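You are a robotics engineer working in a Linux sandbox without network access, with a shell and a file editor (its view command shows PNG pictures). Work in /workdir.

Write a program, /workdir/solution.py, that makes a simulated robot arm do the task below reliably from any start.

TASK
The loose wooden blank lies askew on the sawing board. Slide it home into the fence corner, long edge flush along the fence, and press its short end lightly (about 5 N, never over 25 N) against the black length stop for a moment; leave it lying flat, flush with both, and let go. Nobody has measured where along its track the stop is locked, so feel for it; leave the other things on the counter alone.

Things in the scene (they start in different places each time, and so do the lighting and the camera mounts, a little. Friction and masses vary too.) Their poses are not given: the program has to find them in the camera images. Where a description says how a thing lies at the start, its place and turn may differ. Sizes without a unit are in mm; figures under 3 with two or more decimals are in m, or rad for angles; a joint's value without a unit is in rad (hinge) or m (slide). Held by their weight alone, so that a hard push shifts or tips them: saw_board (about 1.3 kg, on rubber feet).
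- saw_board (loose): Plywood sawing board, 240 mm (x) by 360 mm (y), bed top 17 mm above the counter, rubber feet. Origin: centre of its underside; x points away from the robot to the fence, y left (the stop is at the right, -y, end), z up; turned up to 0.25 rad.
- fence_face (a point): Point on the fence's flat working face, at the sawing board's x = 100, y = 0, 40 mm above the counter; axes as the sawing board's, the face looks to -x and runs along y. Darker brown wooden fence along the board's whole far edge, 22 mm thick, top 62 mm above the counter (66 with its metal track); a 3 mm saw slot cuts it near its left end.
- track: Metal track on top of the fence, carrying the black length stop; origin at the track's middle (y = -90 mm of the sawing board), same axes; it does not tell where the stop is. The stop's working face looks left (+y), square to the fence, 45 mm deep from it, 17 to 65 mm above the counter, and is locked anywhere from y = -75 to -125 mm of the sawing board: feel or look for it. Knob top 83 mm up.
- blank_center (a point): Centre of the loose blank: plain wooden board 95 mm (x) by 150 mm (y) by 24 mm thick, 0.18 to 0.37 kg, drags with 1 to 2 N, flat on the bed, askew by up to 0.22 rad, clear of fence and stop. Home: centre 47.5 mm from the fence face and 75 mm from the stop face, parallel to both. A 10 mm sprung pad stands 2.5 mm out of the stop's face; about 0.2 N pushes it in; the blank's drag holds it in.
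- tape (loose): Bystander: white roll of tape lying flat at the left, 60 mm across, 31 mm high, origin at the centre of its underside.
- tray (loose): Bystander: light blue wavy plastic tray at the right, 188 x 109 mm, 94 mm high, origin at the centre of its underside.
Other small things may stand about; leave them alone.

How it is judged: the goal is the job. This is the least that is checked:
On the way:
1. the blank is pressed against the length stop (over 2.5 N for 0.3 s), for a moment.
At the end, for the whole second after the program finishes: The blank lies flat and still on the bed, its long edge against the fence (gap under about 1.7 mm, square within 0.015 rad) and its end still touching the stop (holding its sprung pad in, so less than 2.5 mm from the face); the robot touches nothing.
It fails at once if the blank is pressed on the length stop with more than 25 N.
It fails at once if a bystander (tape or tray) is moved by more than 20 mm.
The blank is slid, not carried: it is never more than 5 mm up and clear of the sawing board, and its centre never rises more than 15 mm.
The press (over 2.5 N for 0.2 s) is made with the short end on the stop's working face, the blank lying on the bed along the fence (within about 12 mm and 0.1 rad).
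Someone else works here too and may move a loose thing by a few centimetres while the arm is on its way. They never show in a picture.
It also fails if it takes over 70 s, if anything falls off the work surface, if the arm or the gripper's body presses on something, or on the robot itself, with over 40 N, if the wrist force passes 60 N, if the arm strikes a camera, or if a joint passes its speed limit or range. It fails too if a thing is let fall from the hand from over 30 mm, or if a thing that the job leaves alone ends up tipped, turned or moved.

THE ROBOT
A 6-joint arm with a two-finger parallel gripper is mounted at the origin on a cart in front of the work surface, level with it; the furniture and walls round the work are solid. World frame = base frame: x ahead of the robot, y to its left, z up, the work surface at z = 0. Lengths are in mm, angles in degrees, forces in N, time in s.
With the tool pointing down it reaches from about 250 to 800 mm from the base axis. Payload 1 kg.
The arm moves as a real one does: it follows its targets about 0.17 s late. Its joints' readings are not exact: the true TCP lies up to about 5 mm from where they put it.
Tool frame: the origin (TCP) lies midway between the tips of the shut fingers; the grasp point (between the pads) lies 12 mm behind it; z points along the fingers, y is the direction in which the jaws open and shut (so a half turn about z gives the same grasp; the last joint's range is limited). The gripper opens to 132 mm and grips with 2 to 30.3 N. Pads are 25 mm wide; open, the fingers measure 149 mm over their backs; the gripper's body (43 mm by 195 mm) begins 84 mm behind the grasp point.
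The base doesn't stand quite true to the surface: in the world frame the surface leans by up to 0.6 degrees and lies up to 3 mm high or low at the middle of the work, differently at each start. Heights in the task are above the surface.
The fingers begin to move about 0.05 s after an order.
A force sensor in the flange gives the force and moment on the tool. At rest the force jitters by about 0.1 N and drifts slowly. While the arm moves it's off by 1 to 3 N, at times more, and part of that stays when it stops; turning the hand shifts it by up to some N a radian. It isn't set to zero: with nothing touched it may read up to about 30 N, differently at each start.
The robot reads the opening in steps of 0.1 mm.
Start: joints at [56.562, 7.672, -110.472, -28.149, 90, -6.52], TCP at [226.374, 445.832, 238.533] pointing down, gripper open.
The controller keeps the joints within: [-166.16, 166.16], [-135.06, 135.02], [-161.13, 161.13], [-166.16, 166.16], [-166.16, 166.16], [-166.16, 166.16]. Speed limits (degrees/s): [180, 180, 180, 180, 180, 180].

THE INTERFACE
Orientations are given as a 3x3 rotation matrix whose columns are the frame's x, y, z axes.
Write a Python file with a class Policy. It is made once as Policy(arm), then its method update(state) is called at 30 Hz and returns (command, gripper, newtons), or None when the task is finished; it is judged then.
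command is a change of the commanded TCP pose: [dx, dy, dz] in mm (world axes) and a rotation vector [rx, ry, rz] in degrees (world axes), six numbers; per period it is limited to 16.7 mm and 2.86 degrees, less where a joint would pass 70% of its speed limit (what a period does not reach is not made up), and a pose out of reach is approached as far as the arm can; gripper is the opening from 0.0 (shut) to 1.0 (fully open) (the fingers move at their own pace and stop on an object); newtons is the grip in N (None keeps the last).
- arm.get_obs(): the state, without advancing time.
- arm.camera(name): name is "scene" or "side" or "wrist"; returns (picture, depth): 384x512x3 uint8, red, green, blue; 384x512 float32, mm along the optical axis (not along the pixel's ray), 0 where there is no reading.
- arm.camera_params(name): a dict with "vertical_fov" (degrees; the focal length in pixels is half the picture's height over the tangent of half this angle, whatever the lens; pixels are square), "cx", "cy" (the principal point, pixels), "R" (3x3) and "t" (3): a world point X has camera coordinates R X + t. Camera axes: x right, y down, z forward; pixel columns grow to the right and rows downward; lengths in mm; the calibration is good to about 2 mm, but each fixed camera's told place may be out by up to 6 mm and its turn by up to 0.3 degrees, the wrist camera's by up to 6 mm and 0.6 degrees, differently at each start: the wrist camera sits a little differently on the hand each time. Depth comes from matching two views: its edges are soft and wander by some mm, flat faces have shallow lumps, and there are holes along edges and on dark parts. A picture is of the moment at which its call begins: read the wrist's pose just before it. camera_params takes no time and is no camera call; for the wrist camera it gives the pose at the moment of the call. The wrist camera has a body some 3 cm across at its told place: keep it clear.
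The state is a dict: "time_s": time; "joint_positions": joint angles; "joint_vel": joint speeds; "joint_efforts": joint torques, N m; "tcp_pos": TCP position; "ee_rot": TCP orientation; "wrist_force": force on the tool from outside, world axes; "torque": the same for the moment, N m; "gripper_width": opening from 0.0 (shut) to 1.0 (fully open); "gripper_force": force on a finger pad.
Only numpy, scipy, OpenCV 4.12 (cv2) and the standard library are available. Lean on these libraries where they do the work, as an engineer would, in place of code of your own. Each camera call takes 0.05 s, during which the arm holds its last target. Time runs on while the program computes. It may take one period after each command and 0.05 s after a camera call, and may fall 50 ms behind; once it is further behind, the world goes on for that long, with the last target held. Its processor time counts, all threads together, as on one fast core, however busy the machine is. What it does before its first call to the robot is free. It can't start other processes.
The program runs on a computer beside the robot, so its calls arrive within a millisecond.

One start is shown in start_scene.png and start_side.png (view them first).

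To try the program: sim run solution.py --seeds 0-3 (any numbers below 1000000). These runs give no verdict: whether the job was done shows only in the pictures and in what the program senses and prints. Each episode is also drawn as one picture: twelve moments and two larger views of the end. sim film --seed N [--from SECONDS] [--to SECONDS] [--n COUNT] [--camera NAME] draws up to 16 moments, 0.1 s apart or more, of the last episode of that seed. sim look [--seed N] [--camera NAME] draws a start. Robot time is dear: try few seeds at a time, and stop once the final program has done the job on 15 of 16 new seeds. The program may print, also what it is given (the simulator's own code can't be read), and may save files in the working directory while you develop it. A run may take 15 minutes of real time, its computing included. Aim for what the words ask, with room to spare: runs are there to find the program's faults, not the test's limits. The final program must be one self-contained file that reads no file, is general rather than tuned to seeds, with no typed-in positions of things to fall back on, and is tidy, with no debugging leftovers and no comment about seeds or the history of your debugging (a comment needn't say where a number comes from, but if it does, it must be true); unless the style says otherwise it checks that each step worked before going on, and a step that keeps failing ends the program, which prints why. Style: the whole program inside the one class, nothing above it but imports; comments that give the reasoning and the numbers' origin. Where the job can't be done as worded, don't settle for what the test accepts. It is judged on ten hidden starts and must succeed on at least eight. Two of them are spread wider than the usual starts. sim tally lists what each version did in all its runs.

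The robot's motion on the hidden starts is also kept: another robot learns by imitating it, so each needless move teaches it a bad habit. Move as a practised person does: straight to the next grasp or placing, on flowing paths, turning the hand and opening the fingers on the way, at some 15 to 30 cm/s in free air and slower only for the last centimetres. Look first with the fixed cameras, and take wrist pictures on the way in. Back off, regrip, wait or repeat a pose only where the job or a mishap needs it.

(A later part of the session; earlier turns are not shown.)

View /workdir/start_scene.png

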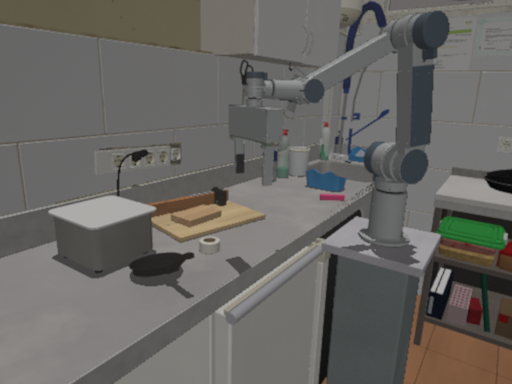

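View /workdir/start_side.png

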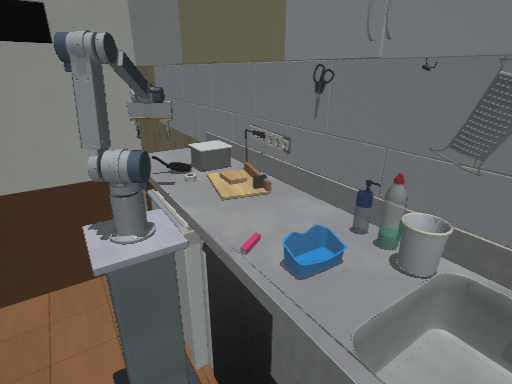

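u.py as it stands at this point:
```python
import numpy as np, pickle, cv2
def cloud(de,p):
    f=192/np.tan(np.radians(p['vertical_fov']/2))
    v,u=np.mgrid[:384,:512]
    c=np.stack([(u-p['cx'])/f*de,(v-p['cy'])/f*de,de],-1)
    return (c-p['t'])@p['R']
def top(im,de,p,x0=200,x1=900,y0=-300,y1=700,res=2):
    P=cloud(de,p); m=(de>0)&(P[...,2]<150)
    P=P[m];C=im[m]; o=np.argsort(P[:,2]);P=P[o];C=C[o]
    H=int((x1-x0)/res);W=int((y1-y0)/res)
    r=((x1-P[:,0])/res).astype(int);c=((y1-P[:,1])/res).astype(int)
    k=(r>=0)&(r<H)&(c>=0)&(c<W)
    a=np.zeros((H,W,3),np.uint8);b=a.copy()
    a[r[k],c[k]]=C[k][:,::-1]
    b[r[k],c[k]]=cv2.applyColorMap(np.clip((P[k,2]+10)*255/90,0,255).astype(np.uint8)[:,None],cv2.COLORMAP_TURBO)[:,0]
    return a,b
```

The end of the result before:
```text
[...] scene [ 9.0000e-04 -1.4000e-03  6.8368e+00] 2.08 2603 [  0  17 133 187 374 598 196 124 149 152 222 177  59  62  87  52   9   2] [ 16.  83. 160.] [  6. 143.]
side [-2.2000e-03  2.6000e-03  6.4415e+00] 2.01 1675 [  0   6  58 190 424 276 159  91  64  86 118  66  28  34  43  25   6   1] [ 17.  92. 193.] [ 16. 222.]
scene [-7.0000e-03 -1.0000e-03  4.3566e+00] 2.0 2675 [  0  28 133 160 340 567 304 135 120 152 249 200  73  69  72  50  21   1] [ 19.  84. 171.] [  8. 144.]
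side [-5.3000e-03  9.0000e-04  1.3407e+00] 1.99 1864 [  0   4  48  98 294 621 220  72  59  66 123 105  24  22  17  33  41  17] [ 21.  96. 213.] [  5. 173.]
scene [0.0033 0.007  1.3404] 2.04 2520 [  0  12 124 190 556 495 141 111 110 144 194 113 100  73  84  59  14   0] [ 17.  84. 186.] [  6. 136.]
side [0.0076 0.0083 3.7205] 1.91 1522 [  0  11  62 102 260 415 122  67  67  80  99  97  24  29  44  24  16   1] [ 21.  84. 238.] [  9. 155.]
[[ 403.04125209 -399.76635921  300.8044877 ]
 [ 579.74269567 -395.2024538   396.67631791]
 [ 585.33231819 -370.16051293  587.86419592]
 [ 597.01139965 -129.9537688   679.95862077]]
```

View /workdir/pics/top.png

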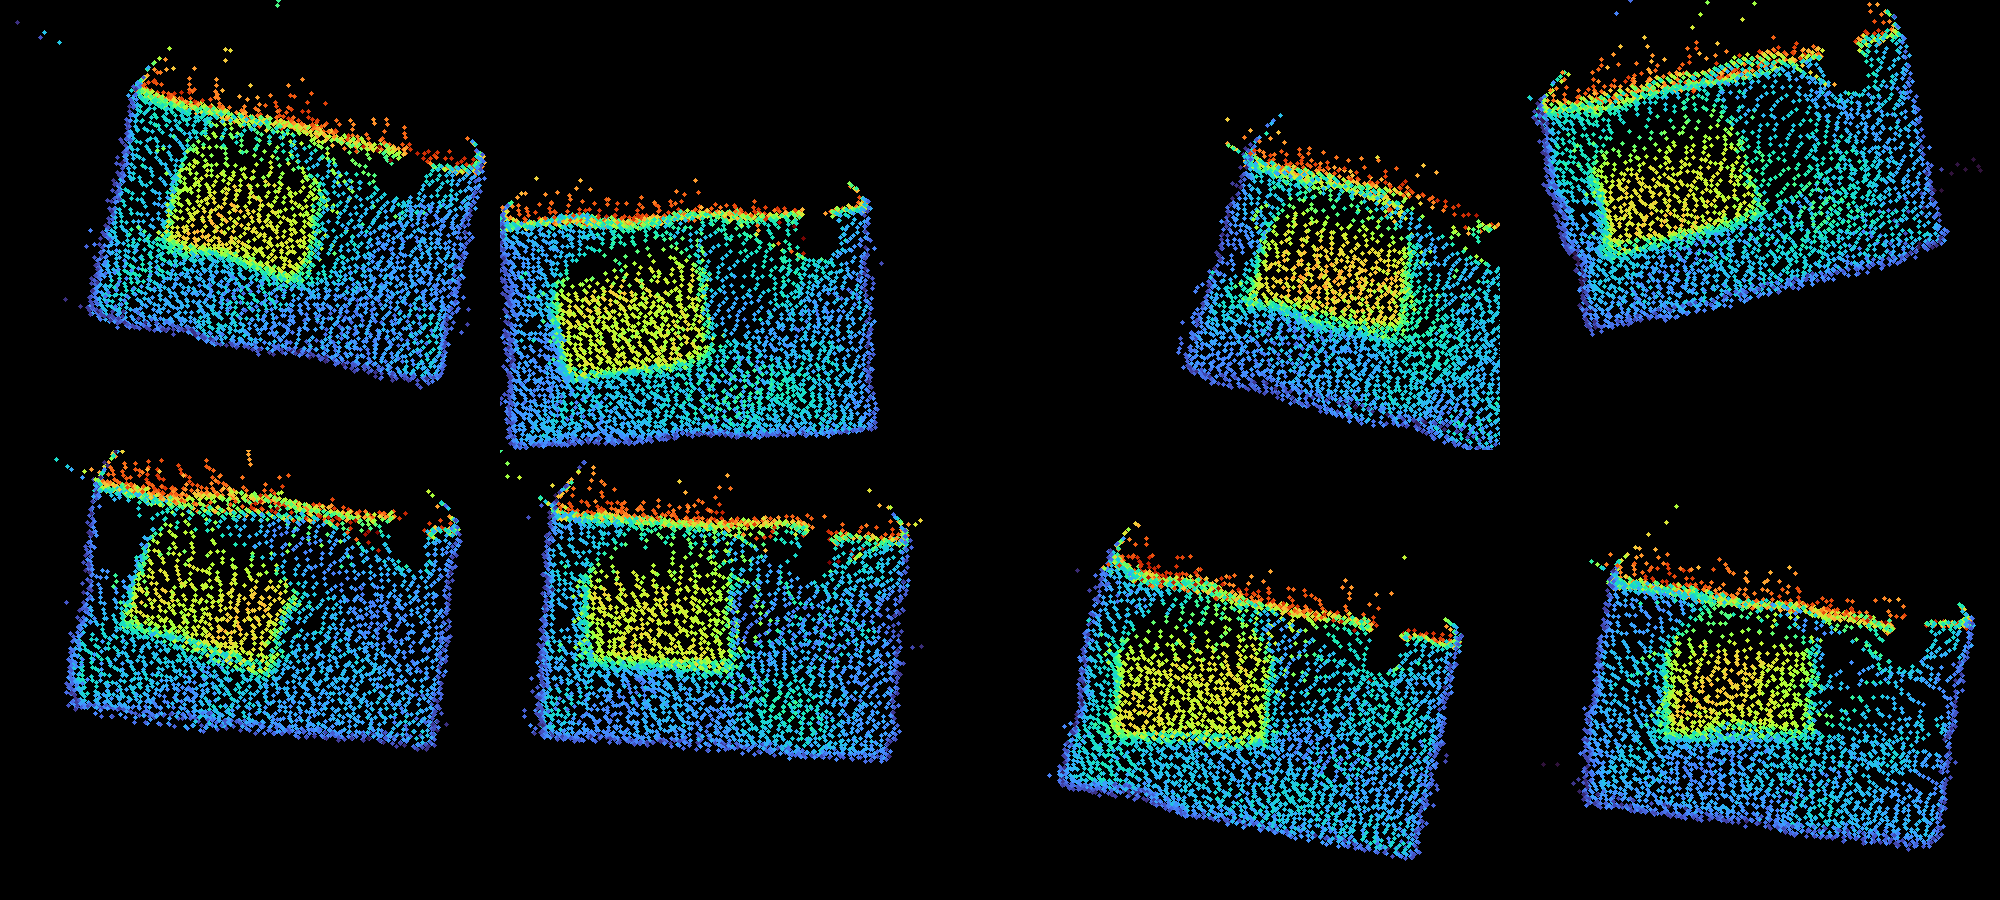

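```bash
cd /workdir; cat > cap1.py <<'E'
import numpy as np, pickle, os, time, cv2
from scipy.spatial.transform import Rotation as Rot
def cloud(de,p):
    f=192/np.tan(np.radians(p['vertical_fov']/2))
    v,u=np.mgrid[:384,:512]
    c=np.stack([(u-p['cx'])/f*de,(v-p['cy'])/f*de,de],-1)
    return (c-p['t'])@p['R']
def R2(a): return np.array([[np.cos(a),-np.sin(a)],[np.sin(a),np.cos(a)]])
class Policy:
    def __init__(s, arm):
        s.arm=arm; s.g=s.run(); s.log=[]; s.pics=[]
    def update(s, st):
        s.st=st
        if not s.log: s.p=st['tcp_pos'].copy(); s.R=st['ee_rot'].copy()
        s.log.append((st,s.p.copy()))
        r=next(s.g,None)
        if r is None: pickle.dump((s.log,s.pics),open(f'/workdir/data/a{int(s.c[0])}_{int(s.c[1])}.pkl','wb'))
        return r
    def go(s,p,yaw,T,w):
        p0=s.p.copy(); R0=s.R.copy(); c,n=np.cos(yaw),np.sin(yaw)
        rv=Rot.from_matrix(np.array([[c,n,0],[n,-c,0],[0,0,-1]])@R0.T).as_rotvec(); N=int(T*30); u0=0
        for i in range(N):
            u=(1-np.cos(np.pi*(i+1)/N))/2
            d=(p-p0)*(u-u0); s.p=s.p+d; s.R=Rot.from_rotvec(rv*u).as_matrix()@R0
            yield np.r_[d,np.degrees(rv*(u-u0))],w,30
            u0=u
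    def wait(s,n,w):
        for i in range(n): yield np.zeros(6),w,30
    def snap(s):
        st=s.arm.get_obs();p=s.arm.camera_params('wrist');s.pics.append((*s.arm.camera('wrist'),p,st))
    def run(s):
        A=[]
        for n in ('scene','side'):
            p=s.arm.camera_params(n); im,de=s.arm.camera(n);P=cloud(de,p);hsv=cv2.cvtColor(im,cv2.COLOR_RGB2HSV)
            m=(de>0)&(P[...,0]>260)&(P[...,0]<790)&(abs(P[...,1])<400)&(abs(P[...,2])<80)
            wood=(hsv[...,0]>4)&(hsv[...,0]<35)&(hsv[...,1]>65)&(hsv[...,2]>40)
            Q=P[m&wood];Q[:,2]-=np.median(P[m&~wood][:,2]);A.append(Q)
        Q=np.vstack(A)
        best=min(np.arange(-.4,.4,.01),key=lambda a:np.prod(np.diff(np.percentile(Q[:,:2]@R2(a),[2,98],axis=0),axis=0)))
        L=Q[:,:2]@R2(best);lo,hi=np.percentile(L,[2,98],axis=0)
        k=(Q[:,2]>34)&(L[:,0]<hi[0]-25)
        s.c=c=np.median(Q[k,:2],0);print(best,c)
        tcp=c+R2(best)@[-25,40];w=112/132
        for z,T in ((220,2),(160,.6),(110,.6),(70,.6)):
            yield from s.go(np.r_[tcp,z],best-.65,T,w)
            yield from s.wait(12,w); s.snap()
E
sim run cap1.py --seeds 0-2; python3 -c "
from u import *
import glob
rows=[]
for f in sorted(glob.glob('data/a*.pkl')):
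  log,pics=pickle.load(open(f,'rb'))
  rows.append(np.hstack([p[0][...,::-1] for p in pics]))
  rows.append(np.hstack([cv2.applyColorMap(np.clip((cloud(p[1],p[2])[...,2]+10)*255/100,0,255).astype(np.uint8),cv2.COLORMAP_TURBO)*(p[1]>0)[...,None] for p in pics]))
cv2.imwrite('pics/w.png',np.vstack(rows[:4]))
np.set_printoptions(precision=2,suppress=True,linewidth=160)
for st,p in log[::3]: print(round(st['time_s'],2),st['tcp_pos'],st['tcp_pos']-p,st['wrist_force'],st['torque'],round(st['gripper_width']*132,1),st['gripper_force'])
"
```

View /workdir/pics/w.png

```text
seed 0: ran (7.0 s)
  peaks (forces smoothed over 0.04 s; joint_speed as a share of its limit): {'wrist_N': 0.82, 'joint_speed': 0.29}
  printed:
    -0.2499999999999999 [480.26177992 -20.15345001]
seed 1: ran (7.0 s)
  peaks (forces smoothed over 0.04 s; joint_speed as a share of its limit): {'wrist_N': 0.83, 'joint_speed': 0.19}
  printed:
    0.21000000000000052 [557.90851935 153.1850512 ]
seed 2: ran (7.0 s)
  peaks (forces smoothed over 0.04 s; joint_speed as a share of its limit): {'wrist_N': 0.84, 'joint_speed': 0.26}
  printed:
    -0.20999999999999985 [535.73550562  75.54800555]
seed 0 drawn, picture: /workdir/pics/film_11_0.png
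seed 1 drawn, picture: /workdir/pics/film_11_1.png
seed 2 drawn, picture: /workdir/pics/film_11_2.png
3 run
0.0 [226.04 445.33 237.6 ] [0. 0. 0.] [ 0.61 -5.89 -2.41] [-0.05  0.03 -0.07] 132.0 0.0
0.2 [226.03 445.33 237.6 ] [-1.84  1.59  0.11] [ 0.53 -5.95 -2.57] [-0.05  0.02 -0.08] 126.7 0.0
0.3 [226.36 445.15 237.66] [-6.99  6.14  0.5 ] [ 0.27 -5.14 -2.48] [-0.04  0.05 -0.07] 114.1 0.0
0.4 [230.11 442.87 238.54] [-12.22  11.61   1.9 ] [ 0.41 -5.02 -1.7 ] [-0.03  0.04 -0.06] 112.2 0.0
0.5 [237.34 436.71 238.23] [-17.26  16.05   2.32] [-0.21 -4.54 -1.74] [-0.04  0.05 -0.07] 112.0 0.0
0.6 [247.86 427.45 237.35] [-21.98  19.94   2.33] [ 0.26 -5.06 -3.  ] [-0.05  0.06 -0.08] 112.0 0.0
0.7 [261.37 415.9  236.56] [-26.31  23.8    2.59] [-0.48 -6.11 -4.02] [-0.04  0.06 -0.09] 112.0 0.0
0.8 [277.51 402.16 235.69] [-30.18  27.33   2.9 ] [-1.11 -6.43 -2.48] [-0.04  0.05 -0.08] 112.0 0.0
0.9 [296.   386.33 234.63] [-33.37  30.22   3.12] [-1.   -5.12 -2.01] [-0.03  0.05 -0.07] 112.0 0.0
1.0 [316.43 368.78 233.59] [-35.75  32.37   3.42] [-1.85 -6.68 -1.28] [-0.03  0.07 -0.09] 112.0 0.0
1.1 [338.24 349.85 233.95] [-37.34  33.64   5.15] [-2.86 -6.16 -2.69] [-0.04  0.06 -0.1 ] 112.0 0.0
1.2 [359.61 329.17 231.84] [-39.36  33.16   4.42] [-2.61 -6.18 -2.8 ] [-0.05  0.05 -0.09] 112.0 0.0
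1.3 [382.18 308.91 229.77] [-39.61  32.6    3.69] [-3.66 -5.88 -0.46] [-0.03  0.06 -0.1 ] 112.0 0.0
1.4 [405.28 289.24 228.66] [-38.19  31.65   3.85] [-2.57 -6.1  -2.96] [-0.04  0.06 -0.12] 112.0 0.0
1.5 [427.47 270.09 227.43] [-36.    29.78   3.8 ] [-3.99 -5.85 -2.94] [-0.03  0.05 -0.11] 112.0 0.0
1.6 [448.54 252.09 226.37] [-32.78  27.18   3.8 ] [-4.9  -4.38 -3.57] [-0.03  0.05 -0.13] 112.0 0.0
1.7 [468.08 235.63 225.63] [-28.48  23.88   3.95] [-5.52 -6.19 -2.89] [-0.02  0.06 -0.12] 112.0 0.0
1.8 [484.99 221.02 224.78] [-23.83  19.85   3.82] [-5.95 -4.29 -1.84] [-0.    0.07 -0.11] 112.0 0.0
1.9 [499.05 208.68 223.92] [-18.75  15.27   3.49] [-4.37 -5.24 -1.76] [-0.03  0.05 -0.13] 112.0 0.0
2.0 [510.07 198.99 223.25] [-13.2   10.31   3.14] [-5.21 -4.72 -2.2 ] [-0.02  0.04 -0.12] 112.0 0.0
2.1 [517.97 192.36 222.59] [-7.15  5.27  2.59] [-5.48 -4.58 -2.89] [-0.    0.05 -0.11] 112.0 0.0
2.2 [522.59 189.1  221.91] [-2.53  2.    1.91] [-5.27 -4.67 -3.51] [-0.02  0.04 -0.13] 112.0 0.0
2.3 [524.19 188.14 221.36] [-0.93  1.04  1.36] [-5.5  -3.82 -2.53] [ 0.01  0.06 -0.12] 112.0 0.0
2.4 [524.7  188.03 221.17] [-0.42  0.93  1.17] [-5.95 -3.88 -2.47] [ 0.01  0.06 -0.12] 112.0 0.0
2.5 [524.99 188.   221.13] [-0.13  0.91  1.13] [-6.14 -3.73 -2.73] [ 0.    0.07 -0.12] 112.0 0.0
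2.65 [525.21 187.85 220.94] [0.09 0.75 4.95] [-6.19 -3.65 -2.43] [ 0.01  0.06 -0.12] 112.0 0.0
2.75 [526.06 187.95 219.89] [ 0.94  0.86 14.89] [-6.02 -4.26 -2.43] [ 0.    0.08 -0.11] 112.0 0.0
2.85 [527.96 188.34 214.57] [ 2.84  1.24 24.57] [-5.28 -4.73 -1.08] [-0.02  0.04 -0.13] 112.0 0.0
2.95 [526.97 188.05 200.99] [ 1.85  0.96 25.99] [-6.94 -4.94 -1.56] [-0.    0.06 -0.14] 112.0 0.0
3.05 [526.55 187.92 186.2 ] [ 1.43  0.83 22.18] [-5.27 -5.25 -2.61] [ 0.01  0.05 -0.11] 112.0 0.0
3.15 [526.16 187.8  173.17] [ 1.04  0.71 13.17] [-5.06 -4.02 -2.28] [ 0.01  0.06 -0.11] 112.0 0.0
3.25 [525.68 187.66 164.91] [0.56 0.57 4.91] [-4.71 -4.18 -3.5 ] [ 0.    0.05 -0.12] 112.0 0.0
3.35 [525.73 187.67 162.35] [0.61 0.58 2.35] [-6.32 -4.88 -2.24] [ 0.    0.05 -0.11] 112.0 0.0
3.45 [525.97 187.74 162.14] [0.86 0.64 2.14] [-6.2  -4.14 -1.78] [ 0.01  0.05 -0.12] 112.0 0.0
3.55 [525.9  187.71 161.89] [0.78 0.62 1.89] [-5.49 -3.87 -2.18] [-0.    0.06 -0.11] 112.0 0.0
3.7 [525.71 187.67 161.35] [0.59 0.58 4.7 ] [-5.66 -4.27 -2.59] [ 0.01  0.07 -0.12] 112.0 0.0
3.8 [526.01 187.74 159.76] [ 0.89  0.65 12.26] [-5.45 -3.64 -2.41] [ 0.02  0.07 -0.1 ] 112.0 0.0
3.9 [526.12 187.77 153.7 ] [ 1.    0.68 18.7 ] [-6.28 -4.44 -1.33] [-0.01  0.04 -0.12] 112.0 0.0
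4.0 [525.77 187.69 142.97] [ 0.65  0.59 20.47] [-6.01 -4.15 -2.86] [ 0.    0.05 -0.12] 112.0 0.0
4.1 [525.31 187.57 130.57] [ 0.19  0.48 17.22] [-5.64 -4.21 -3.  ] [ 0.01  0.06 -0.1 ] 112.0 0.0
4.2 [524.91 187.47 119.69] [-0.21  0.38  9.69] [-5.77 -5.49 -2.51] [ 0.01  0.06 -0.14] 112.0 0.0
4.3 [524.76 187.39 113.22] [-0.36  0.29  3.22] [-5.78 -4.11 -2.33] [ 0.    0.06 -0.13] 112.0 0.0
4.4 [525.22 187.5  111.58] [0.1  0.4  1.58] [-6.46 -4.28 -2.5 ] [ 0.02  0.07 -0.13] 112.0 0.0
4.5 [525.66 187.61 111.65] [0.54 0.51 1.65] [-6.11 -4.74 -2.37] [ 0.01  0.07 -0.13] 112.0 0.0
4.6 [525.71 187.62 111.57] [0.59 0.52 1.57] [-6.11 -4.83 -2.78] [ 0.02  0.06 -0.13] 112.0 0.0
4.75 [525.62 187.6  111.22] [0.51 0.5  3.9 ] [-6.16 -4.48 -2.43] [ 0.    0.07 -0.11] 112.0 0.0
4.85 [525.89 187.66 109.96] [0.77 0.57 9.96] [-5.41 -4.88 -1.35] [-0.01  0.05 -0.12] 112.0 0.0
4.95 [526.   187.69 105.14] [ 0.88  0.6  15.14] [-5.7  -5.57 -2.18] [ 0.01  0.05 -0.12] 112.0 0.0
5.05 [525.71 187.62  96.58] [ 0.59  0.53 16.58] [-6.34 -4.39 -1.78] [-0.    0.05 -0.11] 112.0 0.0
5.15 [525.31 187.52  86.55] [ 0.19  0.42 13.87] [-5.3  -4.45 -1.34] [-0.01  0.04 -0.1 ] 112.0 0.0
5.25 [525.   187.44  77.84] [-0.12  0.35  7.84] [-5.75 -3.75 -3.03] [-0.01  0.06 -0.11] 112.0 0.0
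5.35 [524.89 187.42  72.72] [-0.23  0.32  2.72] [-5.72 -5.11 -2.13] [-0.    0.05 -0.11] 112.0 0.0
5.45 [525.26 187.51  71.42] [0.14 0.41 1.42] [-5.84 -5.17 -1.7 ] [-0.01  0.04 -0.13] 112.0 0.0
5.55 [525.61 187.59  71.47] [0.49 0.5  1.47] [-5.62 -4.84 -1.65] [-0.    0.05 -0.11] 112.0 0.0
5.65 [525.71 187.62  71.47] [0.59 0.52 1.47] [-6.07 -4.83 -1.87] [-0.01  0.06 -0.12] 112.0 0.0
```

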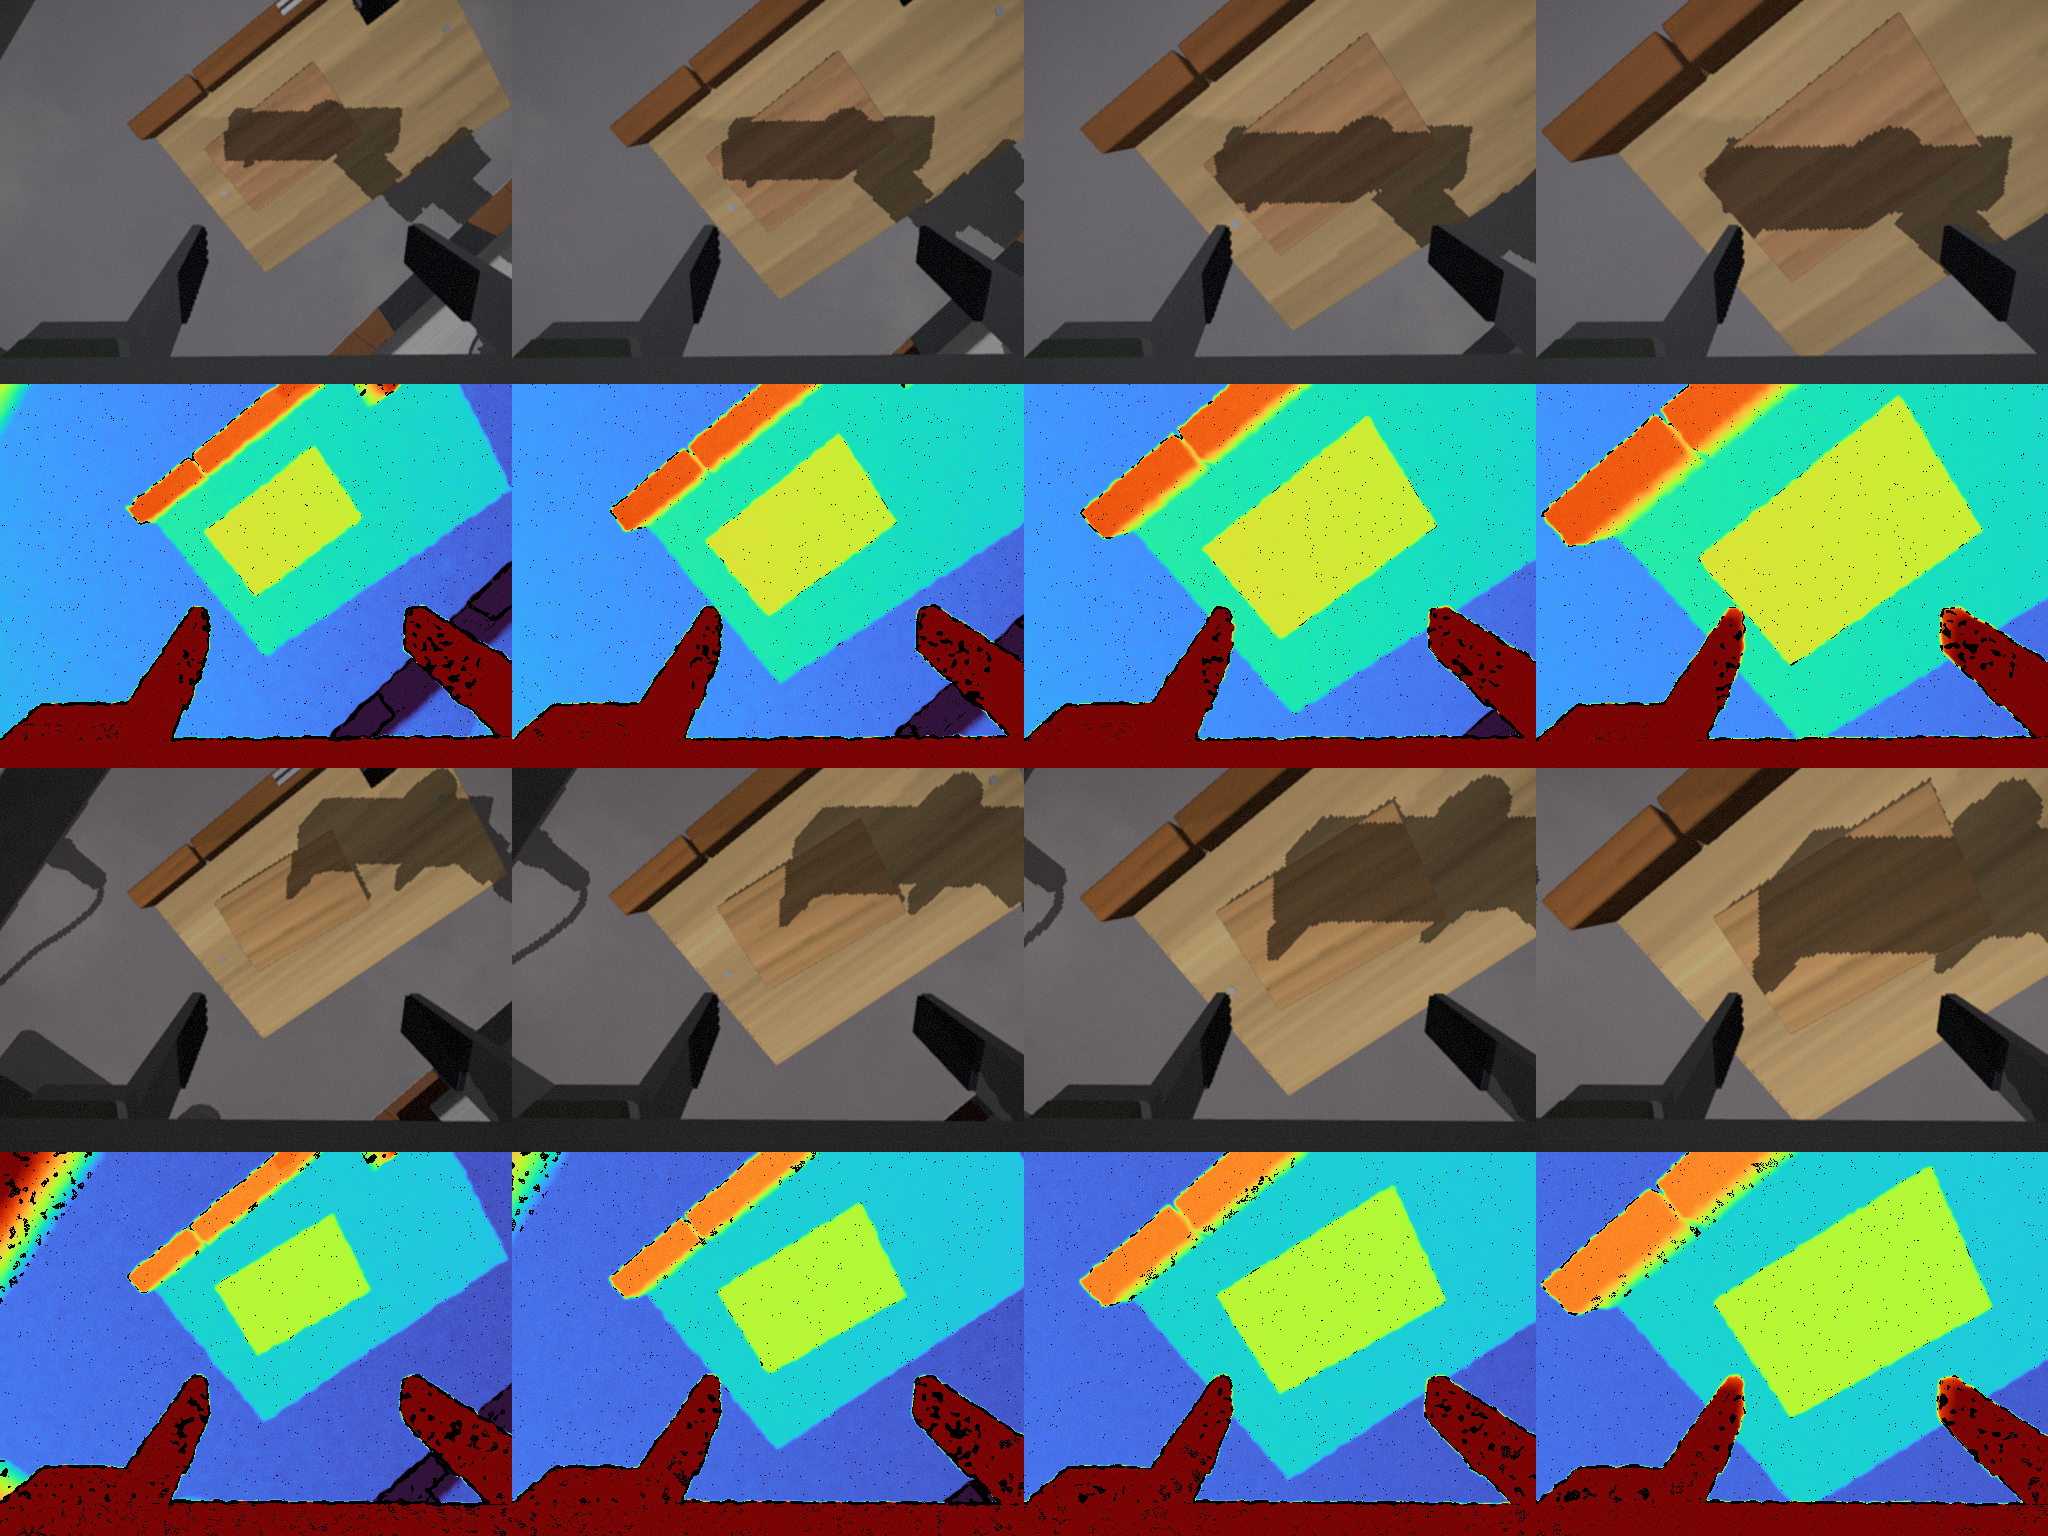

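```bash
cd /workdir; cat > t2.py <<'E'
from u import *
import glob
np.set_printoptions(precision=2,suppress=True,linewidth=160)
S=[]
for f in sorted(glob.glob('data/a*.pkl')):
  log,pics=pickle.load(open(f,'rb')); S.append(pics[0])
for k in range(8):
  d=pickle.load(open(f'data/s{k:02d}.pkl','rb')); S.append((*d['wrist'],d['state']))
out=[]
for im,de,p,st in S:
  P=cloud(de,p);T=(P-st['tcp_pos'])@st['ee_rot'];w=st['gripper_width']*66
  m=(de>0)&(T[...,2]<25)&(T[...,2]>-70)
  Q=T[m]; a=np.zeros((400,800,3),np.uint8)
  for j,sg in enumerate((-1,1)):
    q=Q[Q[:,1]*sg>0]; C=im[m][Q[:,1]*sg>0]
    for z,cc in zip(q,C):
      cv2.circle(a,(int(j*400+100+4*z[0]),int(290+4*z[2])),1,(255,255,255) if cc.max()>30 else (0,255,0),-1)
      cv2.circle(a,(int(j*400+280+4*(z[1]-sg*w)),int(290+4*z[2])),1,(255,255,255) if cc.max()>30 else (0,255,0),-1)
    for x in (50,100,150,280): cv2.line(a,(j*400+x,0),(j*400+x,400),(0,0,255))
  cv2.line(a,(0,290),(800,290),(0,0,255)); out.append(a)
cv2.imwrite('pics/f.png',np.vstack([np.hstack(out[i:i+2]) for i in (0,2,4)]))
im=S[0][0]; cv2.imwrite('pics/f2.png',cv2.resize(np.clip(im[200:,:,::-1]*2.,0,255).astype(np.uint8),None,fx=3,fy=3))
E
python3 t2.py
```

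View /workdir/pics/f.png

View /workdir/pics/f2.png

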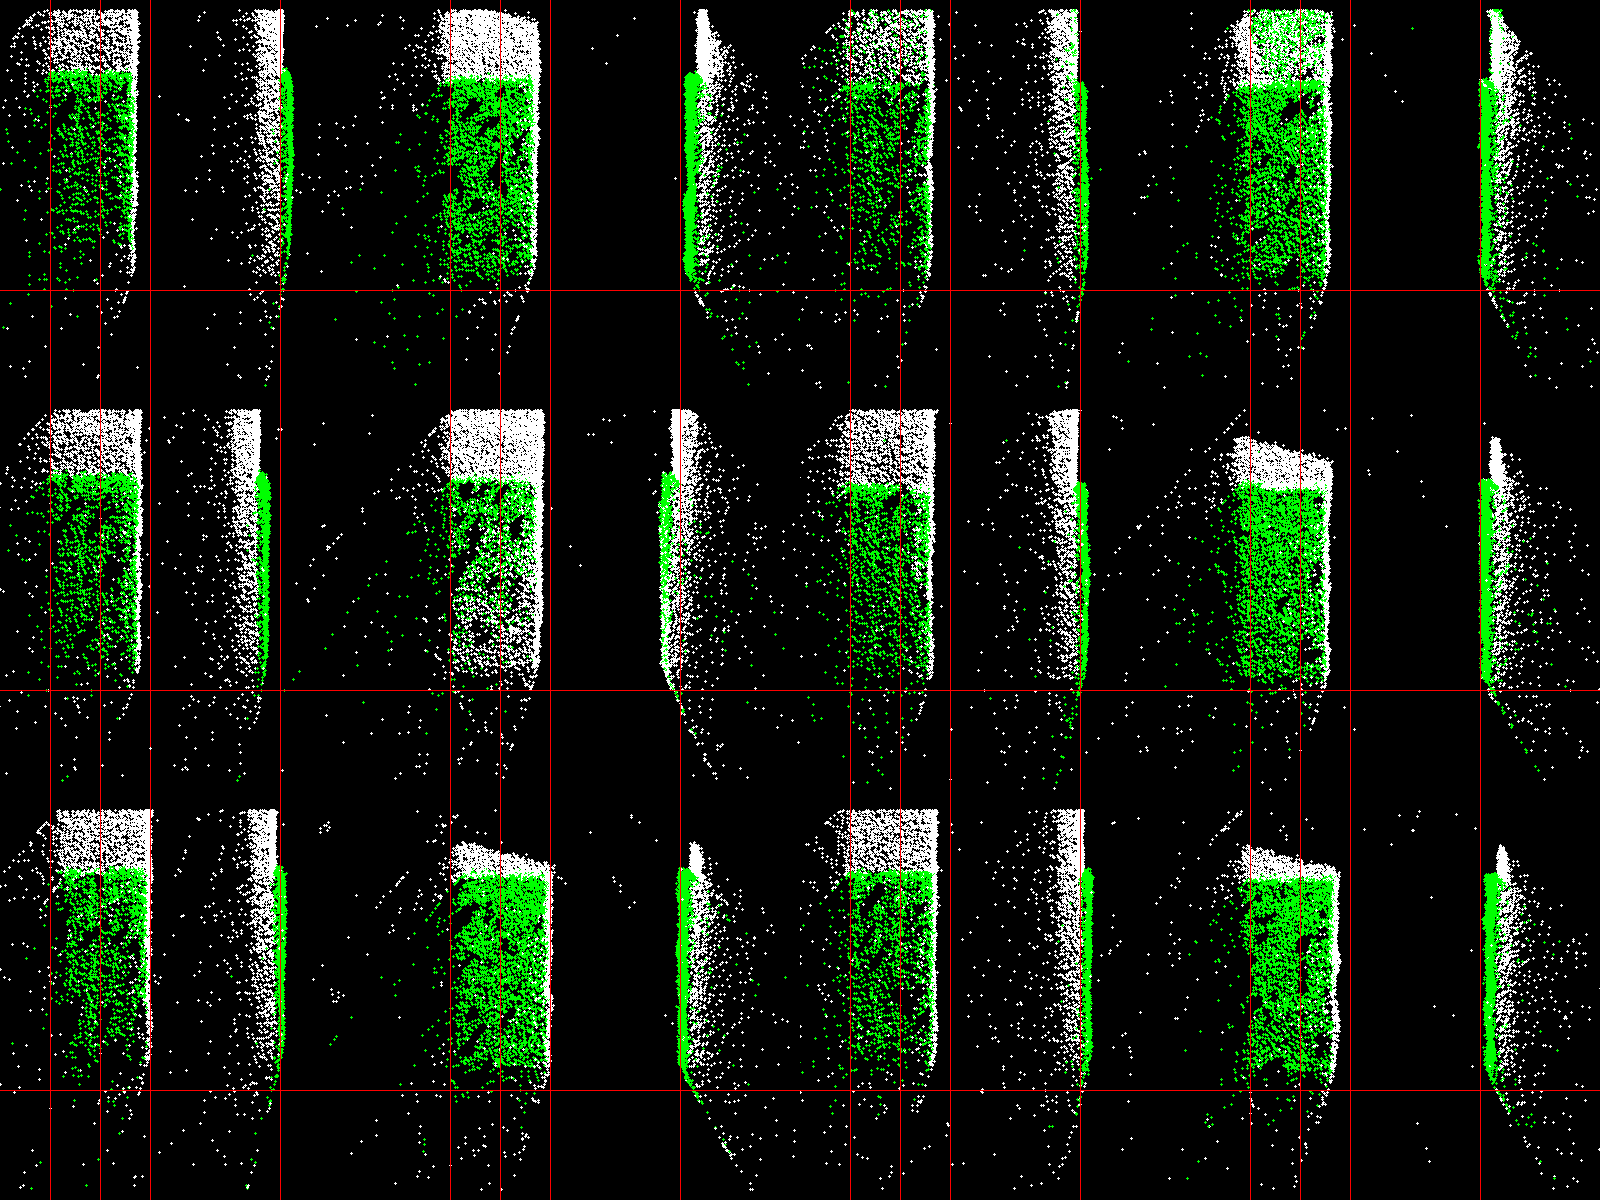

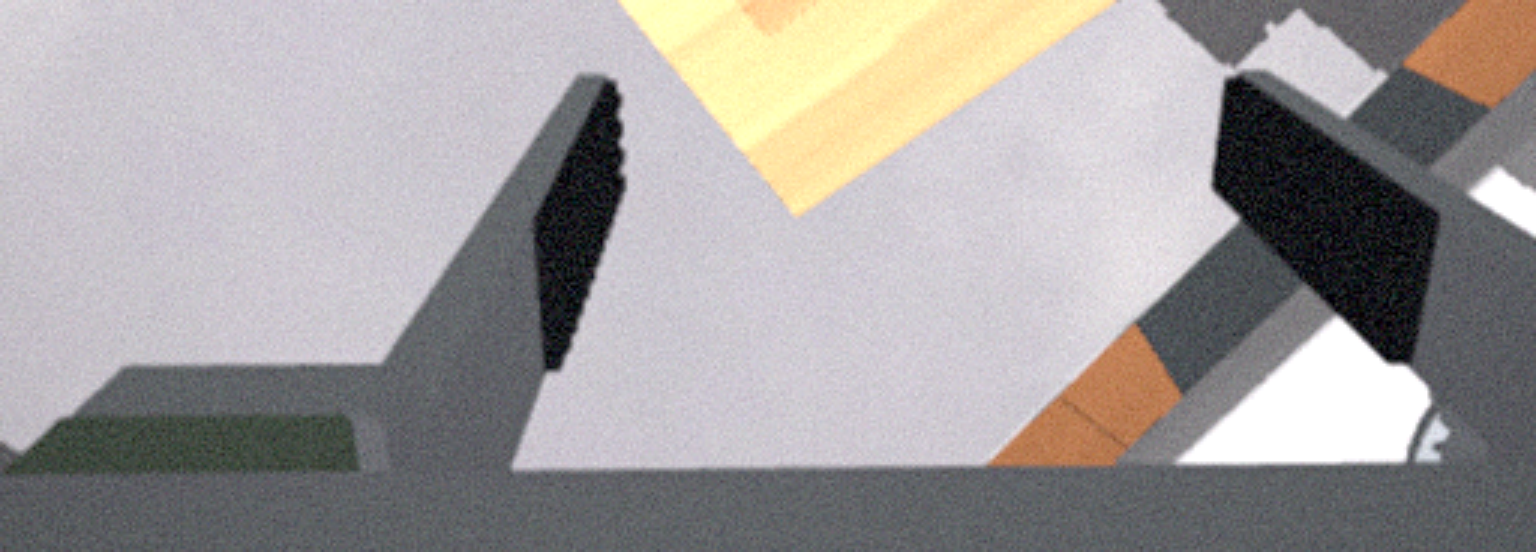

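```bash
cd /workdir; cat > solution.py <<'E'
import cv2
import numpy as np
from scipy.optimize import least_squares
from scipy.spatial.transform import Rotation


class Policy:
    BLANK_HALF = np.array([47.5, 75.0])
    BLANK_THICK = 24.0
    BED_HEIGHT = 17.0
    BOARD_HALF = np.array([120.0, 180.0])
    FENCE_X = 100.0
    FENCE_HALF = np.array([11.0, 180.0])
    FENCE_HEIGHT = 45.0
    STOP_RANGE = (-125.0, -75.0)

    ALONG_EDGE, ALONG_END = 78.0, 64.0
    PAD_HALF = 12.5
    CLEARANCE = 12.0
    TIP_HEIGHT = 10.0
    GRIP = 30.0
    PERIOD = 1 / 30

    class Failed(Exception):
        pass

    def __init__(self, arm):
        self.arm = arm
        self.state = None
        self.board = self.blank = self.bed = None
        self.stop_y = None
        self.opening = np.hypot(self.ALONG_EDGE, self.ALONG_END)
        self.job = self.run()

    def update(self, state):
        if self.state is None:
            rot = state["ee_rot"]
            self.plan = np.r_[state["tcp_pos"], np.arctan2(rot[1, 0], rot[0, 0])]
            self.sent, self.speed = self.plan.copy(), np.zeros(4)
            self.dt = self.PERIOD
        else:
            self.dt = min(state["time_s"] - self.state["time_s"], 3 * self.PERIOD)
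        self.state = state
        try:
            next(self.job)
        except StopIteration:
            return None
        step = self.plan - self.sent
        step /= max(1.0, np.linalg.norm(step[:3]) / 16.0, abs(np.degrees(step[3])) / 2.8)
        self.sent += step
        return np.r_[step[:3], 0.0, 0.0, np.degrees(step[3])], self.opening / 132.0, self.GRIP

    # ---- plane geometry
    @staticmethod
    def turn(angle):
        c, s = np.cos(angle), np.sin(angle)
        return np.array([[c, -s], [s, c]])

    def compose(self, frame, pose):
        return np.r_[frame[:2] + self.turn(frame[2]) @ pose[:2], frame[2] + pose[2]]

    def relative(self, frame, pose):
        return np.r_[self.local(frame, pose[:2]), pose[2] - frame[2]]

    def local(self, frame, points):
        return (points[..., :2] - frame[:2]) @ self.turn(frame[2])

    def hand(self, state=None):
        state = state or self.state
        return np.r_[state["tcp_pos"][:2], np.arctan2(state["ee_rot"][1, 0], state["ee_rot"][0, 0])]

    def cradle(self, clearance):
        a, b = self.ALONG_EDGE, self.ALONG_END
        yaw = -np.arctan2(b, a)
        corner = np.array([-1, 1]) * (self.BLANK_HALF + clearance)
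        return np.r_[corner + [b / 2, -a / 2] - self.turn(yaw) @ [self.PAD_HALF, 0], yaw]

    # ---- seeing
    def picture(self, name, stride):
        params = self.arm.camera_params(name)
        colour, depth = self.arm.camera(name)
        if name == "wrist":
            depth = np.where(depth > 0, depth, cv2.medianBlur(depth, 5))
        focal = depth.shape[0] / 2 / np.tan(np.radians(params["vertical_fov"]) / 2)
        v, u = np.mgrid[:depth.shape[0]:stride, :depth.shape[1]:stride].astype(np.float32)
        depth = depth[::stride, ::stride]
        rays = np.dstack([(u - params["cx"]) / focal, (v - params["cy"]) / focal, np.ones_like(u)])
        eye = -params["R"].T @ params["t"]
        points = (rays * depth[..., None]) @ params["R"] + eye
        points[depth <= 0] = np.nan
        hue, saturation, value = cv2.split(cv2.cvtColor(cv2.blur(colour, (3, 3))[::stride, ::stride], cv2.COLOR_RGB2HSV))
        wood = (hue > 3) & (hue < 38) & (saturation > 55) & (value > 20) & (depth > 0)
        return points, wood, eye

    @staticmethod
    def above(plane, points):
        return points[..., 2] - points[..., 0] * plane[0] - points[..., 1] * plane[1] - plane[2]

    def fit_plane(self, points, plane, bands):
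        for band in bands:
            near = points[np.abs(self.above(plane, points)) < band]
            if len(near) < 100:
                return None
            plane = np.linalg.lstsq(np.c_[near[:, :2], np.ones(len(near))], near[:, 2], rcond=None)[0]
        return plane

    @staticmethod
    def largest_patch(mask):
        count, labels, stats, _ = cv2.connectedComponentsWithStats(mask.astype(np.uint8))
        return labels == 1 + np.argmax(stats[1:, cv2.CC_STAT_AREA]) if count > 1 else mask

    def bounding_box(self, points, trim):
        points = points[::max(1, len(points) // 1000), :2]
        angles = np.arange(-0.7, 0.7, 0.02)
        along = np.einsum("nj,jka->akn", points, self.turn(angles))
        low, high = np.percentile(along, [trim, 100 - trim], axis=2)
        best = np.argmin(np.prod(high - low, axis=1))
        return angles[best], low[best], high[best]

    def survey(self):
        clouds, levels = [], []
        for name in ("scene", "side"):
            points, wood, _ = self.picture(name, 1)
            x, y, z = points[..., 0], points[..., 1], points[..., 2]
            near = (x > 0) & (np.hypot(x, y) < 900) & (z > -25) & (z < 90)
            counter = self.fit_plane(points[near & ~wood][::5], np.zeros(3), (20, 10, 6, 4))
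            if counter is None:
                continue
            height = self.above(counter, points)
            raised = (near & wood & (height > 6)).astype(np.uint8)
            patch = self.largest_patch(cv2.dilate(raised, np.ones((3, 3)))) & (raised > 0)
            if patch.sum() > 300:
                clouds.append(np.c_[points[patch][:, :2], height[patch]])
                levels.append(np.median((z - height)[patch]))
        if not clouds:
            return False
        cloud = np.vstack(clouds)
        yaw, low, high = self.bounding_box(cloud, 2)
        centre = [low[0] + self.BOARD_HALF[0], (low[1] + high[1]) / 2]
        self.board = np.r_[self.turn(yaw) @ centre, yaw]
        self.bed = np.array([0.0, 0.0, np.mean(levels) + self.BED_HEIGHT])
        spots = self.local(self.board, cloud)
        top = spots[(np.abs(cloud[:, 2] - self.BED_HEIGHT - self.BLANK_THICK) < 8) & (spots[:, 0] < self.FENCE_X - 20)]
        if len(top) < 60:
            return False
        centre = np.percentile(top[:, 0], 5) + self.BLANK_HALF[0], np.mean(np.percentile(top[:, 1], [10, 90]))
        self.blank = self.compose(self.board, np.r_[centre, 0.0])
        return True

    def fit_outline(self, points, height, eye, patch, top, half, guess):
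        lower = cv2.dilate((height < top - 12).astype(np.uint8), np.ones((3, 3))) > 0
        taller = cv2.dilate((height > top + 10).astype(np.uint8), np.ones((7, 7))) > 0
        rim = patch & lower & ~taller
        if rim.sum() < 40:
            return None
        seen = points[rim]
        lifted = eye + (seen - eye) * (1 - (top - height[rim]) / (eye[2] - seen[:, 2]))[:, None]
        both = np.stack([seen, lifted])

        def misfit(pose):
            outside = (np.abs(self.local(pose, both)) - half).max(axis=2).min(axis=0)
            return np.r_[outside + 0.4, 0.05 * (pose[:2] - guess[:2])]

        fit = least_squares(misfit, guess, loss="cauchy", f_scale=1.5, x_scale=[1, 1, 0.01], max_nfev=25, ftol=1e-4)
        self.q = (rim.sum(), np.mean(np.abs(fit.fun) < 2), np.median(fit.fun))
        return fit.x if np.mean(np.abs(fit.fun) < 2) > 0.6 else None

    def look(self):
        state = self.arm.get_obs()
        points, wood, eye = self.picture("wrist", 2)
        tool = (points - state["tcp_pos"]) @ state["ee_rot"]
        spots = self.local(self.board, points)
        nearby = (np.abs(spots[..., 0]) < self.BOARD_HALF[0] + 70) & (np.abs(spots[..., 1]) < self.BOARD_HALF[1] + 70)
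        bed = self.fit_plane(points[wood & nearby][::4], self.bed, (11, 5, 2.5))
        if bed is None or np.hypot(*bed[:2]) > 0.05:
            return False
        self.bed = bed
        height = self.above(bed, points)

        core = np.ones((3, 3), np.uint8)
        crest = cv2.erode((wood & nearby & (np.abs(height - self.FENCE_HEIGHT) < 4)).astype(np.uint8), core) > 0
        if crest.sum() < 60:
            return False
        yaw, low, high = self.bounding_box(points[crest], 0.5)
        if high[1] - low[1] < 70:
            return False
        along = points[..., :2] @ self.turn(yaw)
        mid = (low[0] + high[0]) / 2
        beyond = (np.abs(along[..., 0] - mid) < 10) & (along[..., 1] > high[1]) & (height < -10)
        end_seen = beyond.sum() > 15
        y = high[1] + 2 - self.FENCE_HALF[1] if end_seen else (self.board[:2] @ self.turn(yaw))[1]
        guess = np.r_[self.turn(yaw) @ [mid, y], yaw]
        patch = (np.abs(along[..., 0] - mid) < self.FENCE_HALF[0] + 10) & (height >= self.FENCE_HEIGHT - 12)
        fence = self.fit_outline(points, height, eye, patch, self.FENCE_HEIGHT, self.FENCE_HALF, guess)
        self.dbg = [end_seen, self.q]
        if fence is None:
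            return False
        self.board = self.compose(fence, np.array([-self.FENCE_X - self.FENCE_HALF[0], 0.0, 0.0]))
        spots = self.local(self.board, points)
        x, y = spots[..., 0], spots[..., 1]

        face = (x > self.FENCE_X - 42) & (x < self.FENCE_X - 8) & ~wood & (height > 5) & (height < 44) \
            & (y > self.STOP_RANGE[0] - 10) & (y < self.STOP_RANGE[1] + 10) & (tool[..., 2] > 30)
        if end_seen and face.sum() > 25:
            self.stop_y = np.median(y[face])
            self.dbg.append((face.sum(), np.percentile(y[face], [10, 50, 90])))

        level = wood & nearby & (np.abs(height - self.BLANK_THICK) < 4) & (x < self.FENCE_X)
        top = self.largest_patch(cv2.erode(level.astype(np.uint8), core) > 0)
        if top.sum() < 300:
            return False
        yaw, low, high = self.bounding_box(points[top], 0.2)
        guess = np.r_[self.turn(yaw) @ [low[0] - 1.5 + self.BLANK_HALF[0], high[1] + 1.5 - self.BLANK_HALF[1]], yaw]
        patch = (cv2.dilate(top.astype(np.uint8), np.ones((9, 9))) > 0) & (height >= self.BLANK_THICK - 12)
        blank = self.fit_outline(points, height, eye, patch, self.BLANK_THICK, self.BLANK_HALF, guess)
        self.dbg.append(self.q)
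        if blank is None:
            return False
        self.blank = blank
        self.hold = self.relative(blank, self.hand(state))
        return True

    def run(self):
        yield
E
cat > t3.py <<'E'
from u import *
import glob,time
from solution import Policy
np.set_printoptions(precision=3,suppress=True,linewidth=200,legacy='1.25')
class Arm:
    def camera_params(s,n): return s.d[n][2]
    def camera(s,n): return s.d[n][:2]
    def get_obs(s): return s.d['state']
A=Arm()
for k in range(8):
    A.d=pickle.load(open(f'data/s{k:02d}.pkl','rb'));P=Policy(A);t=time.process_time();r=P.survey()
    print(r,P.board,P.relative(P.board,P.blank),P.bed,round(time.process_time()-t,3))
for f in sorted(glob.glob('data/a*.pkl')):
    log,pics=pickle.load(open(f,'rb'));P=Policy(A);x,y=map(float,f[6:-4].split('_'));P.board=np.array([x,y-60,0]);P.bed=np.array([0,0,17.])
    for p in pics:
        A.d={'wrist':p[:3],'state':p[3]};t=time.process_time();r=P.look()
        print(r,P.board,P.relative(P.board,P.blank),P.bed,round(time.process_time()-t,3),P.dbg)
E
OMP_NUM_THREADS=1 OPENBLAS_NUM_THREADS=1 python3 t3.py
```

```text
True [529.393  31.83   -0.2  ] [ 7.875 44.54   0.   ] [ 0.     0.    15.215] 0.114
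True [442.33  134.111   0.02 ] [-4.564 56.497  0.   ] [ 0.     0.    14.515] 0.091
True [459.525 -70.636  -0.24 ] [15.486 58.862  0.   ] [ 0.     0.    17.385] 0.088
True [586.705  80.273   0.22 ] [ 0.489 71.576  0.   ] [ 0.     0.    13.648] 0.067
True [601.605  56.004  -0.14 ] [-3.648 54.297  0.   ] [ 0.    0.   21.88] 0.075
True [583.305  98.161  -0.06 ] [ 8.137 62.621  0.   ] [ 0.    0.   23.75] 0.076
True [505.909  59.031  -0.24 ] [-7.469 68.902  0.   ] [ 0.     0.    20.409] 0.08
True [504.342  45.679  -0.14 ] [10.211 39.596  0.   ] [ 0.     0.    19.505] 0.073
True [465.341 -65.246  -0.242] [10.675 63.283  0.012] [ 0.012  0.014 17.8  ] 0.04 [True, (331, 0.8048048048048048, -0.7826357662503852), (89, array([-83.27 , -81.966, -80.446])), (300, 0.7052980132450332, -1.3142789509193613)]
True [464.642 -65.894  -0.243] [10.926 63.716  0.014] [ 0.011  0.014 18.011] 0.035 [True, (351, 0.8696883852691218, -0.6756973740069835), (367, 0.8021680216802168, -1.0924302047383905)]
True [464.565 -65.971  -0.24 ] [10.962 63.16   0.018] [ 0.011  0.014 18.011] 0.039 [True, (379, 0.8661417322834646, -0.6674659009801139), (449, 0.917960088691796, -0.9140583548305358)]
True [464.253 -66.936  -0.24 ] [10.918 63.959  0.017] [ 0.011  0.014 18.053] 0.035 [True, (407, 0.8508557457212714, -0.44788539841897756), (531, 0.9699812382739212, -0.7010238581006248)]
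True [523.518  32.025  -0.21 ] [ 6.781 48.797 -0.105] [ 0.005  0.006 15.583] 0.037 [True, (328, 0.803030303030303, -0.9304266023044411), (50, array([-94.09 , -93.133, -91.176])), (291, 0.7747440273037542, -1.085727832416501)]
True [523.499  31.582  -0.213] [ 6.91  49.932 -0.102] [ 0.005  0.006 15.792] 0.036 [True, (348, 0.8771428571428571, -0.5979791108713245), (354, 0.8848314606741573, -0.8336608616126625)]
True [523.841  31.883  -0.21 ] [ 7.069 49.393 -0.105] [ 0.004  0.006 15.917] 0.035 [True, (371, 0.8739946380697051, -0.6056444482346922), (431, 0.9399538106235565, -0.8195666577829271)]
True [524.173  32.174  -0.209] [ 6.759 49.078 -0.103] [ 0.004  0.007 15.91 ] 0.037 [True, (389, 0.8900255754475703, -0.37739586382208967), (525, 0.969639468690702, -0.7365828240102544)]
True [585.97   83.304   0.225] [ 0.424 71.497  0.019] [-0.005  0.006 21.9  ] 0.034 [True, (274, 0.8007246376811594, -0.6887884726737642), (305, 0.7328990228013029, -1.20371027910184)]
True [585.75   83.498   0.224] [ 0.185 70.79   0.027] [-0.004  0.006 21.394] 0.036 [True, (275, 0.8231046931407943, -0.8564437951887637), (371, 0.7774798927613941, -1.2528071885623064)]
True [586.665  82.339   0.23 ] [ 0.007 72.163  0.013] [-0.005  0.006 21.721] 0.037 [True, (290, 0.8321917808219178, -0.6500650044486903), (456, 0.8864628820960698, -1.0227038534764668)]
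True [587.287  82.896   0.233] [-0.539 71.359  0.011] [-0.004  0.006 21.606] 0.036 [True, (261, 0.9315589353612167, -0.48371715152083217), (523, 0.9676190476190476, -0.9166435269698482)]
```

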